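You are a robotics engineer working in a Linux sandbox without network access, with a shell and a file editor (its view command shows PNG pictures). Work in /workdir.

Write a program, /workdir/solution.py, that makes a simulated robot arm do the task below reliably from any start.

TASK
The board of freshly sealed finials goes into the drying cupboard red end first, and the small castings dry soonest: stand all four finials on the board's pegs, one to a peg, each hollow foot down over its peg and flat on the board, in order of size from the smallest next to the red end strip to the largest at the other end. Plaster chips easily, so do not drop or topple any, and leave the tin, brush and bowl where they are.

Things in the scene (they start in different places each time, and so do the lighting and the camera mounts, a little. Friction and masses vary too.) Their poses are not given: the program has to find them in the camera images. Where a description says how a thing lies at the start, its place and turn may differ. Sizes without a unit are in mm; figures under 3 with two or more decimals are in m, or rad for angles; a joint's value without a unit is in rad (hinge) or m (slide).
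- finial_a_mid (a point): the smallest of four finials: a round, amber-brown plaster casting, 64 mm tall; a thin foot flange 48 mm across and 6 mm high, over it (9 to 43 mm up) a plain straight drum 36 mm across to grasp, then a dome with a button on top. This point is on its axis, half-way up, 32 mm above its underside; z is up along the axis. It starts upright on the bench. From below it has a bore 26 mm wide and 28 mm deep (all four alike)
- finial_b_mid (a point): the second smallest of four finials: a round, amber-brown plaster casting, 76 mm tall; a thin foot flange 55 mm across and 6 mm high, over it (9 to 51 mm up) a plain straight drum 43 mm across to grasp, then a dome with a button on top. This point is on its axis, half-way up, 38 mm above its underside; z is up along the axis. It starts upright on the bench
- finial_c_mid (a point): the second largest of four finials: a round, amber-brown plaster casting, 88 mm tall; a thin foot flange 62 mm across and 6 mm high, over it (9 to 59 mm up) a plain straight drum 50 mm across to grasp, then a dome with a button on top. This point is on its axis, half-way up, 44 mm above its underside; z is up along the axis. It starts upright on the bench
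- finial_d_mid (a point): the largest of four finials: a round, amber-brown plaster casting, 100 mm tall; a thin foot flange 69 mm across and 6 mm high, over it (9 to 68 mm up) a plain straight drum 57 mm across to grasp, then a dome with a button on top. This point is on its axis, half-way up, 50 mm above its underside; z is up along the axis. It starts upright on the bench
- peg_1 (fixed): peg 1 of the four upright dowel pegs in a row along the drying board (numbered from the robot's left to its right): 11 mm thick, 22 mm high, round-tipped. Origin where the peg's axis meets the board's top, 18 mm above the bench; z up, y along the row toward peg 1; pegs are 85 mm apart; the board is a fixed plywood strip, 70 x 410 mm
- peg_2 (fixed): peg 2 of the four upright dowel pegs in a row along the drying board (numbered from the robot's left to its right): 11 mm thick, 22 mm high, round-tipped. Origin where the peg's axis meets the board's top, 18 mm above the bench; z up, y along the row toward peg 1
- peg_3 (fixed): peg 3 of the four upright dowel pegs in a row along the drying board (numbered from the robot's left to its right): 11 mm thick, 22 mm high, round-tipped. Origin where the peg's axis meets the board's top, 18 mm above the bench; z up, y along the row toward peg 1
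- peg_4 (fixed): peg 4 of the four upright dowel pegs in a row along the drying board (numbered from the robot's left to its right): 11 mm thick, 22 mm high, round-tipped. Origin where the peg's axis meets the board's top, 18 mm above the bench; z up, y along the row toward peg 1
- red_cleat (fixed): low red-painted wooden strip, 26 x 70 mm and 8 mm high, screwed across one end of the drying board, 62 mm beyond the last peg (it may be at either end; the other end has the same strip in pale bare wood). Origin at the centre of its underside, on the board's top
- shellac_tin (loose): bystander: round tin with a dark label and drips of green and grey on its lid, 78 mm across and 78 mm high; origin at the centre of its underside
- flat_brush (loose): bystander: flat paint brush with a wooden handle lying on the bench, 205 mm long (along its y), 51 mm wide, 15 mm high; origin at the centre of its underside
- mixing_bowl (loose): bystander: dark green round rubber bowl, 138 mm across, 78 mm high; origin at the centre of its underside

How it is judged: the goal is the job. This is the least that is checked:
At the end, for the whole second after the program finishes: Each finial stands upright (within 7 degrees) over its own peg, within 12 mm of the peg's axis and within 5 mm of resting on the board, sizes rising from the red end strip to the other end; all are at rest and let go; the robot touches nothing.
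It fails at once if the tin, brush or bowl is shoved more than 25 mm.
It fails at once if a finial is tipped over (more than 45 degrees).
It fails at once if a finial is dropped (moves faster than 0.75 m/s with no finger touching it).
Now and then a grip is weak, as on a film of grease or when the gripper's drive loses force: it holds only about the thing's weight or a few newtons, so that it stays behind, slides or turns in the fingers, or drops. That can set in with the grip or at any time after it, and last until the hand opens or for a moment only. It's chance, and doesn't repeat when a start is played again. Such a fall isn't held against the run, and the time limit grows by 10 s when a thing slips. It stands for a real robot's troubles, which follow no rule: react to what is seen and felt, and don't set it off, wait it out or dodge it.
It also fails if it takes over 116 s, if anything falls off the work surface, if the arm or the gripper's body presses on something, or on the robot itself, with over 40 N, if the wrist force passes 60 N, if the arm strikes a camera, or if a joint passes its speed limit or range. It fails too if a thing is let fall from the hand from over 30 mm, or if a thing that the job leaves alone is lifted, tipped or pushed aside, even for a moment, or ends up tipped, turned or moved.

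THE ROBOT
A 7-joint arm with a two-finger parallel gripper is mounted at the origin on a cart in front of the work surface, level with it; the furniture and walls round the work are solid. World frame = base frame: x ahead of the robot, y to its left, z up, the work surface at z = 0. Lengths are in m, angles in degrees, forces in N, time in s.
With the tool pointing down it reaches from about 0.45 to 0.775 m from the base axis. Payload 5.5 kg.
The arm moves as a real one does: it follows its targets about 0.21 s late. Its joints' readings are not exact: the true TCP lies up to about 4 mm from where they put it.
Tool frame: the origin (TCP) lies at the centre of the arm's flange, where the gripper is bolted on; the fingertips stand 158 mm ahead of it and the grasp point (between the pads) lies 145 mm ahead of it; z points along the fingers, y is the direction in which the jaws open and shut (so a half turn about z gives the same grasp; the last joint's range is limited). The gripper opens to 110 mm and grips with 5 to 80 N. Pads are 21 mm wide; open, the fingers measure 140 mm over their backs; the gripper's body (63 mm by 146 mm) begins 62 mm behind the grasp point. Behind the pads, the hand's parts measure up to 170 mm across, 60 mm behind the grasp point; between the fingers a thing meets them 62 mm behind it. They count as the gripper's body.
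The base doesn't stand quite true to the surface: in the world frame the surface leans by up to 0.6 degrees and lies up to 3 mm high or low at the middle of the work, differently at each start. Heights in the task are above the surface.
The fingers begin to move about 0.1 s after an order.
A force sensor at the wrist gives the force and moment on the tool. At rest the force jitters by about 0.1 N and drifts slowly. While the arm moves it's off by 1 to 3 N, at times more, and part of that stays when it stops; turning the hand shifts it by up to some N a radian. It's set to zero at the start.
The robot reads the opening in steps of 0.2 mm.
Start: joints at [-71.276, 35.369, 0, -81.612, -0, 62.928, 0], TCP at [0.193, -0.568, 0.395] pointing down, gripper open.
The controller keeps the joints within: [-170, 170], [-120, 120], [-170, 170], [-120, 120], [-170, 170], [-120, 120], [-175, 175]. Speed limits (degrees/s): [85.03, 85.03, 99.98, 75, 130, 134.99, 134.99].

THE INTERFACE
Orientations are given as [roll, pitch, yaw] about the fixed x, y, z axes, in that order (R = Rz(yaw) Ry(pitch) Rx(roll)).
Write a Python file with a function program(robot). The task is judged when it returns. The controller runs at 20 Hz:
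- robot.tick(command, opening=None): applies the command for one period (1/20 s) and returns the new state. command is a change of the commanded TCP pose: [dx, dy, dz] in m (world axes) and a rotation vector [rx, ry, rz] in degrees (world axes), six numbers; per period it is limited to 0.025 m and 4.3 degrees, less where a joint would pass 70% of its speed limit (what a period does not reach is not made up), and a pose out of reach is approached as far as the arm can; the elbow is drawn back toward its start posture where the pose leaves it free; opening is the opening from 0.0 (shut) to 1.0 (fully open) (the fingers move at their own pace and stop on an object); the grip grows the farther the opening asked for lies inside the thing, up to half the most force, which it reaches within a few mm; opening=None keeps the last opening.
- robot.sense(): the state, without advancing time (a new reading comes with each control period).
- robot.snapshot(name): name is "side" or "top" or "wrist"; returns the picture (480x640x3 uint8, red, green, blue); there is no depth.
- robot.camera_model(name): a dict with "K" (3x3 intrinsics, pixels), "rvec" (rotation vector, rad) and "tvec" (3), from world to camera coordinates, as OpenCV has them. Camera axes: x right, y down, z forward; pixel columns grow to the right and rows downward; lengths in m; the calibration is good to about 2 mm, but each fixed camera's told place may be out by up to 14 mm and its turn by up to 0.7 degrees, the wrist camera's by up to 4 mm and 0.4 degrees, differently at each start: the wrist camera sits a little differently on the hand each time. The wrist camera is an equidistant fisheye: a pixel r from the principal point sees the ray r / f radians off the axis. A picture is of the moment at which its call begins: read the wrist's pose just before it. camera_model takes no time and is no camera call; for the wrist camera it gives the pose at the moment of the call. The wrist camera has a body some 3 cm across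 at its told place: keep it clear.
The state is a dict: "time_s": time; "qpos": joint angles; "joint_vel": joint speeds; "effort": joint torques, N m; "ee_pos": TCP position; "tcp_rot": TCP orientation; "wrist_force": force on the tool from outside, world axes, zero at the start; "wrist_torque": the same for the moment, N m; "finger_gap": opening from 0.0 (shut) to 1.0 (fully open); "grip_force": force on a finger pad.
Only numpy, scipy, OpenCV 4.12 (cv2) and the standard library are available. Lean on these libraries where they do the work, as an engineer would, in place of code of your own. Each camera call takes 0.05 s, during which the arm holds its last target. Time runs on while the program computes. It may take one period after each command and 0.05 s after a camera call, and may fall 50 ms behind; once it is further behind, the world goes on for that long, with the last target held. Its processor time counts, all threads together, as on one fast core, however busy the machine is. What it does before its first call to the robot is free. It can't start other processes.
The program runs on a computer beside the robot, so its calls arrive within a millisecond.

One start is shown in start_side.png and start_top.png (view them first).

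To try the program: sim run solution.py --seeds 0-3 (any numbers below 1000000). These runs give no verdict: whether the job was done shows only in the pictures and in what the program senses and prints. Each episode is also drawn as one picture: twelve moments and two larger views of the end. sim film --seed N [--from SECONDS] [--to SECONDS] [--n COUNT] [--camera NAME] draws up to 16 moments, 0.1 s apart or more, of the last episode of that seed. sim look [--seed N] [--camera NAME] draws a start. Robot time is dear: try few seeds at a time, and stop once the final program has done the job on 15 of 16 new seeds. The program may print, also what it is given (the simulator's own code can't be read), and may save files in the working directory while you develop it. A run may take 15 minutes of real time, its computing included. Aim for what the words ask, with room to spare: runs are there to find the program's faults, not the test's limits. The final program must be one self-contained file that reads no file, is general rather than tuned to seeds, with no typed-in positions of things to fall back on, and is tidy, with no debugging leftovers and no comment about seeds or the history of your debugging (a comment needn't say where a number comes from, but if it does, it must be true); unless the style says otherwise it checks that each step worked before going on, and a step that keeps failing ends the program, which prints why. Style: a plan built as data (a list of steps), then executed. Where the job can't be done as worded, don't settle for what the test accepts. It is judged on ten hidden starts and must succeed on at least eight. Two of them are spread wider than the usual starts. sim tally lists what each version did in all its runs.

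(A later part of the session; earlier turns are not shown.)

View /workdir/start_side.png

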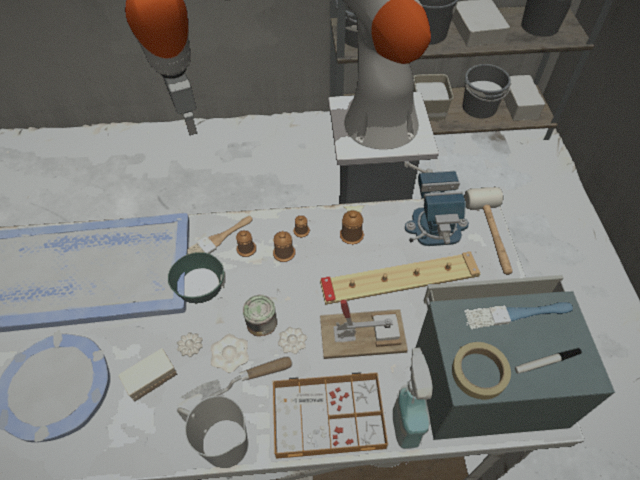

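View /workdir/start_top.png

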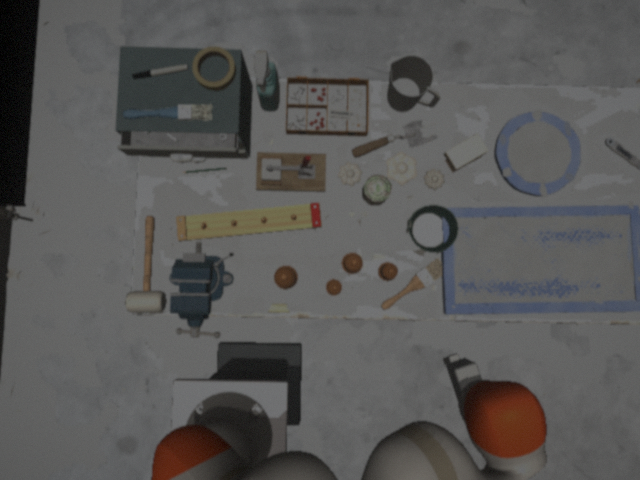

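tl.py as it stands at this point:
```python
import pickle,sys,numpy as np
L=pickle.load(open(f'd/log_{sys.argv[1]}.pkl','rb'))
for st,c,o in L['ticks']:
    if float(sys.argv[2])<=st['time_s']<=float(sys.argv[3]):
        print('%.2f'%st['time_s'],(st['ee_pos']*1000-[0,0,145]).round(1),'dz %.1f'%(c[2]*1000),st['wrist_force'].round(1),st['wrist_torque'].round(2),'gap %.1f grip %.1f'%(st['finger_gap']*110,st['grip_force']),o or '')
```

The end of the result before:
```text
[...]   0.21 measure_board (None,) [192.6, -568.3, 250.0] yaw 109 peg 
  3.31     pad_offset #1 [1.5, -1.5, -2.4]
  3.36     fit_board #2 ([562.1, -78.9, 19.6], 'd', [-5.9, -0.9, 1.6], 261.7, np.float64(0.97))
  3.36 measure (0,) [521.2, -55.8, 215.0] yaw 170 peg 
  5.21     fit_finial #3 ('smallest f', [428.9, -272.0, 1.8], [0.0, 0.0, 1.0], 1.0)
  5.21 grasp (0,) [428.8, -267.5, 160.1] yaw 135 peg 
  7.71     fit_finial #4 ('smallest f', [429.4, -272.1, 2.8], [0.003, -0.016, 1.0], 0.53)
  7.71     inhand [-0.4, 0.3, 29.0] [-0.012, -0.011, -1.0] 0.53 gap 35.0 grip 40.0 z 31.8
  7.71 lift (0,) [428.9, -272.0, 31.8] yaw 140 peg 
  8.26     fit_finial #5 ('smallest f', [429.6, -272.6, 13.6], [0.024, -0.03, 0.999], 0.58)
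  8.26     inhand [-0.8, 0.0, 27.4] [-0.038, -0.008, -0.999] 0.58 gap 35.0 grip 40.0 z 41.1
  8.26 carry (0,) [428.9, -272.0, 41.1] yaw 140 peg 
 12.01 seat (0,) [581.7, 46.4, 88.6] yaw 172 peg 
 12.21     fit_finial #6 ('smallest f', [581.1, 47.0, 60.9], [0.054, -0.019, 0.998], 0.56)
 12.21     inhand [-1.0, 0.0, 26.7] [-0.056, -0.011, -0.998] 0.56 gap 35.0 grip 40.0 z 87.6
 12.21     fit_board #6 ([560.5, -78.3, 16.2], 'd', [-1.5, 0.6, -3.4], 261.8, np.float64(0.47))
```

```bash
cd /workdir; python3 tl.py 8448 7.1 7.7; echo; python3 tl.py 8448 12.9 14.2; echo;python3 tl.py 1339 11.9 21
```

```text
7.11 [ 428.9 -272.    32.9] dz 0.0 [-5.1 -0.1 -0.3] [-0.    0.17 -0.02] gap 54.0 grip 0.0 
7.16 [ 428.9 -272.    32.5] dz 0.0 [-4.9 -0.   0.1] [-0.01  0.17 -0.02] gap 54.0 grip 0.0 
7.21 [ 428.9 -272.1   32.2] dz 0.0 [-5.  -0.1 -0.2] [ 0.01  0.17 -0.02] gap 54.0 grip 0.0 0.4601014671602907
7.26 [ 428.9 -272.1   32.1] dz 0.0 [-4.9 -0.1 -0.1] [ 0.    0.16 -0.03] gap 54.0 grip 0.0 0.4289902646373235
7.31 [ 428.9 -272.    32. ] dz 0.0 [-4.7 -0.2 -0.2] [-0.    0.16 -0.02] gap 51.8 grip 0.0 0.3978790621143562
7.36 [ 428.9 -272.    31.9] dz 0.0 [-4.7 -0.3 -0.2] [-0.02  0.16 -0.02] gap 48.8 grip 0.0 0.36676785959138897
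7.41 [ 428.9 -272.1   31.9] dz 0.0 [-4.9 -0.3 -0.1] [-0.01  0.16 -0.03] gap 45.6 grip 0.0 0.33565665706842174
7.46 [ 428.9 -272.    31.9] dz 0.0 [-4.9 -0.2 -0. ] [-0.01  0.16 -0.02] gap 42.2 grip 0.0 0.3045454545454545
7.51 [ 428.9 -272.    31.8] dz 0.0 [-4.8 -0.1 -0.3] [-0.01  0.15 -0.01] gap 38.8 grip 0.0 
7.56 [ 428.9 -272.    31.9] dz 0.0 [-4.6 -0.1  0.5] [ 0.07  0.12 -0.02] gap 35.4 grip 22.1 
7.61 [ 428.9 -272.    31.9] dz 0.0 [-4.8 -0.1  0.5] [ 0.03  0.16 -0.03] gap 35.0 grip 40.0 
7.66 [ 428.9 -272.    31.8] dz 0.0 [-4.8  0.   0.6] [ 0.02  0.16 -0.02] gap 35.0 grip 40.0 

12.91 [577.8  48.1  75.1] dz -2.0 [-8.7 -3.4 -0.9] [-0.11  0.31 -0.06] gap 35.0 grip 40.0 
12.96 [577.8  48.1  73.1] dz -2.0 [-8.5 -3.5 -0.4] [-0.11  0.28 -0.07] gap 35.0 grip 40.0 
13.01 [577.8  48.1  71.1] dz -2.0 [-8.3 -3.5 -0.6] [-0.12  0.28 -0.06] gap 35.0 grip 40.0 
13.06 [577.7  48.1  69.2] dz -2.0 [-8.4 -3.1 -0.6] [-0.1   0.28 -0.07] gap 35.0 grip 40.0 
13.11 [577.8  48.1  67.1] dz -2.0 [-8.6 -2.8 -0.8] [-0.1   0.29 -0.06] gap 35.0 grip 40.0 
13.16 [577.8  48.1  65.2] dz -2.0 [-8.5 -3.1 -0.6] [-0.09  0.3  -0.06] gap 35.0 grip 40.0 
13.21 [577.7  48.1  63.1] dz -2.0 [-8.6 -3.4 -0.7] [-0.11  0.3  -0.07] gap 35.0 grip 40.0 
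13.26 [577.8  48.1  61.2] dz -2.0 [-8.9 -3.2 -1.1] [-0.1   0.29 -0.07] gap 35.0 grip 40.0 
13.31 [577.8  48.1  59.2] dz -1.6 [-8.8 -3.4 -1. ] [-0.11  0.3  -0.06] gap 35.0 grip 40.0 
13.36 [577.7  48.1  57.2] dz -1.3 [-8.8 -3.2 -0.8] [-0.11  0.3  -0.07] gap 35.0 grip 40.0 
13.41 [577.7  48.1  55.3] dz -1.0 [-8.9 -3.  -0.9] [-0.1   0.31 -0.06] gap 35.0 grip 40.0 
13.46 [577.8  48.1  53.6] dz -0.8 [-9.1 -2.8 -0.8] [-0.09  0.3  -0.07] gap 35.0 grip 40.0 
13.51 [577.7  48.1  52. ] dz -0.7 [-9.  -2.8 -0.9] [-0.11  0.3  -0.06] gap 35.0 grip 40.0 
13.56 [577.9  48.1  51.4] dz -0.5 [-23.1  -4.7  61.8] [-0.27  2.98 -0.07] gap 35.0 grip 40.0 

11.91 [570.  118.8  68.6] dz -2.0 [ 1.9  7.6 -0.8] [ 0.04 -0.   -0.12] gap 35.0 grip 40.0 
11.96 [570.  118.8  66.6] dz -2.0 [ 2.2  7.3 -0.7] [ 0.03 -0.   -0.13] gap 35.0 grip 40.0 
12.01 [570.  118.7  64.6] dz -2.0 [ 2.3  6.9 -1.1] [ 0.04 -0.02 -0.14] gap 35.0 grip 40.0 
12.06 [570.  118.8  62.6] dz -2.0 [ 2.   7.4 -0.8] [ 0.04 -0.   -0.13] gap 35.0 grip 40.0 
12.11 [570.  118.8  60.6] dz -2.0 [ 1.9  7.4 -1.3] [ 0.04 -0.02 -0.12] gap 35.0 grip 40.0 
12.16 [570.  118.8  58.6] dz -2.0 [ 2.1  7.5 -1.1] [ 0.04 -0.01 -0.13] gap 35.0 grip 40.0 
12.21 [570.  118.8  56.6] dz -1.9 [ 1.9  7.7 -0.7] [ 0.05 -0.02 -0.13] gap 35.0 grip 40.0 
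12.26 [570.  118.8  54.6] dz -1.6 [ 1.8  7.8 -0.9] [ 0.05 -0.02 -0.13] gap 35.0 grip 40.0 
12.31 [570.  118.8  52.7] dz -1.2 [ 2.   7.5 -0.9] [ 0.04 -0.01 -0.13] gap 35.0 grip 40.0 
12.36 [570.  118.8  50.8] dz -1.0 [ 1.9  7.4 -1.2] [ 0.03 -0.01 -0.13] gap 35.0 grip 40.0 
12.41 [570.  118.8  49.1] dz -0.8 [ 1.7  7.3 -0.8] [ 0.03 -0.   -0.13] gap 35.0 grip 40.0 
12.46 [570.  118.8  47.7] dz -0.6 [ 1.7  7.5 -0.8] [ 0.04  0.   -0.13] gap 35.0 grip 40.0 
12.51 [570.1 118.7  46.8] dz -0.5 [-12.5   3.7  52.6] [-0.5   2.66 -0.13] gap 35.0 grip 40.0
```

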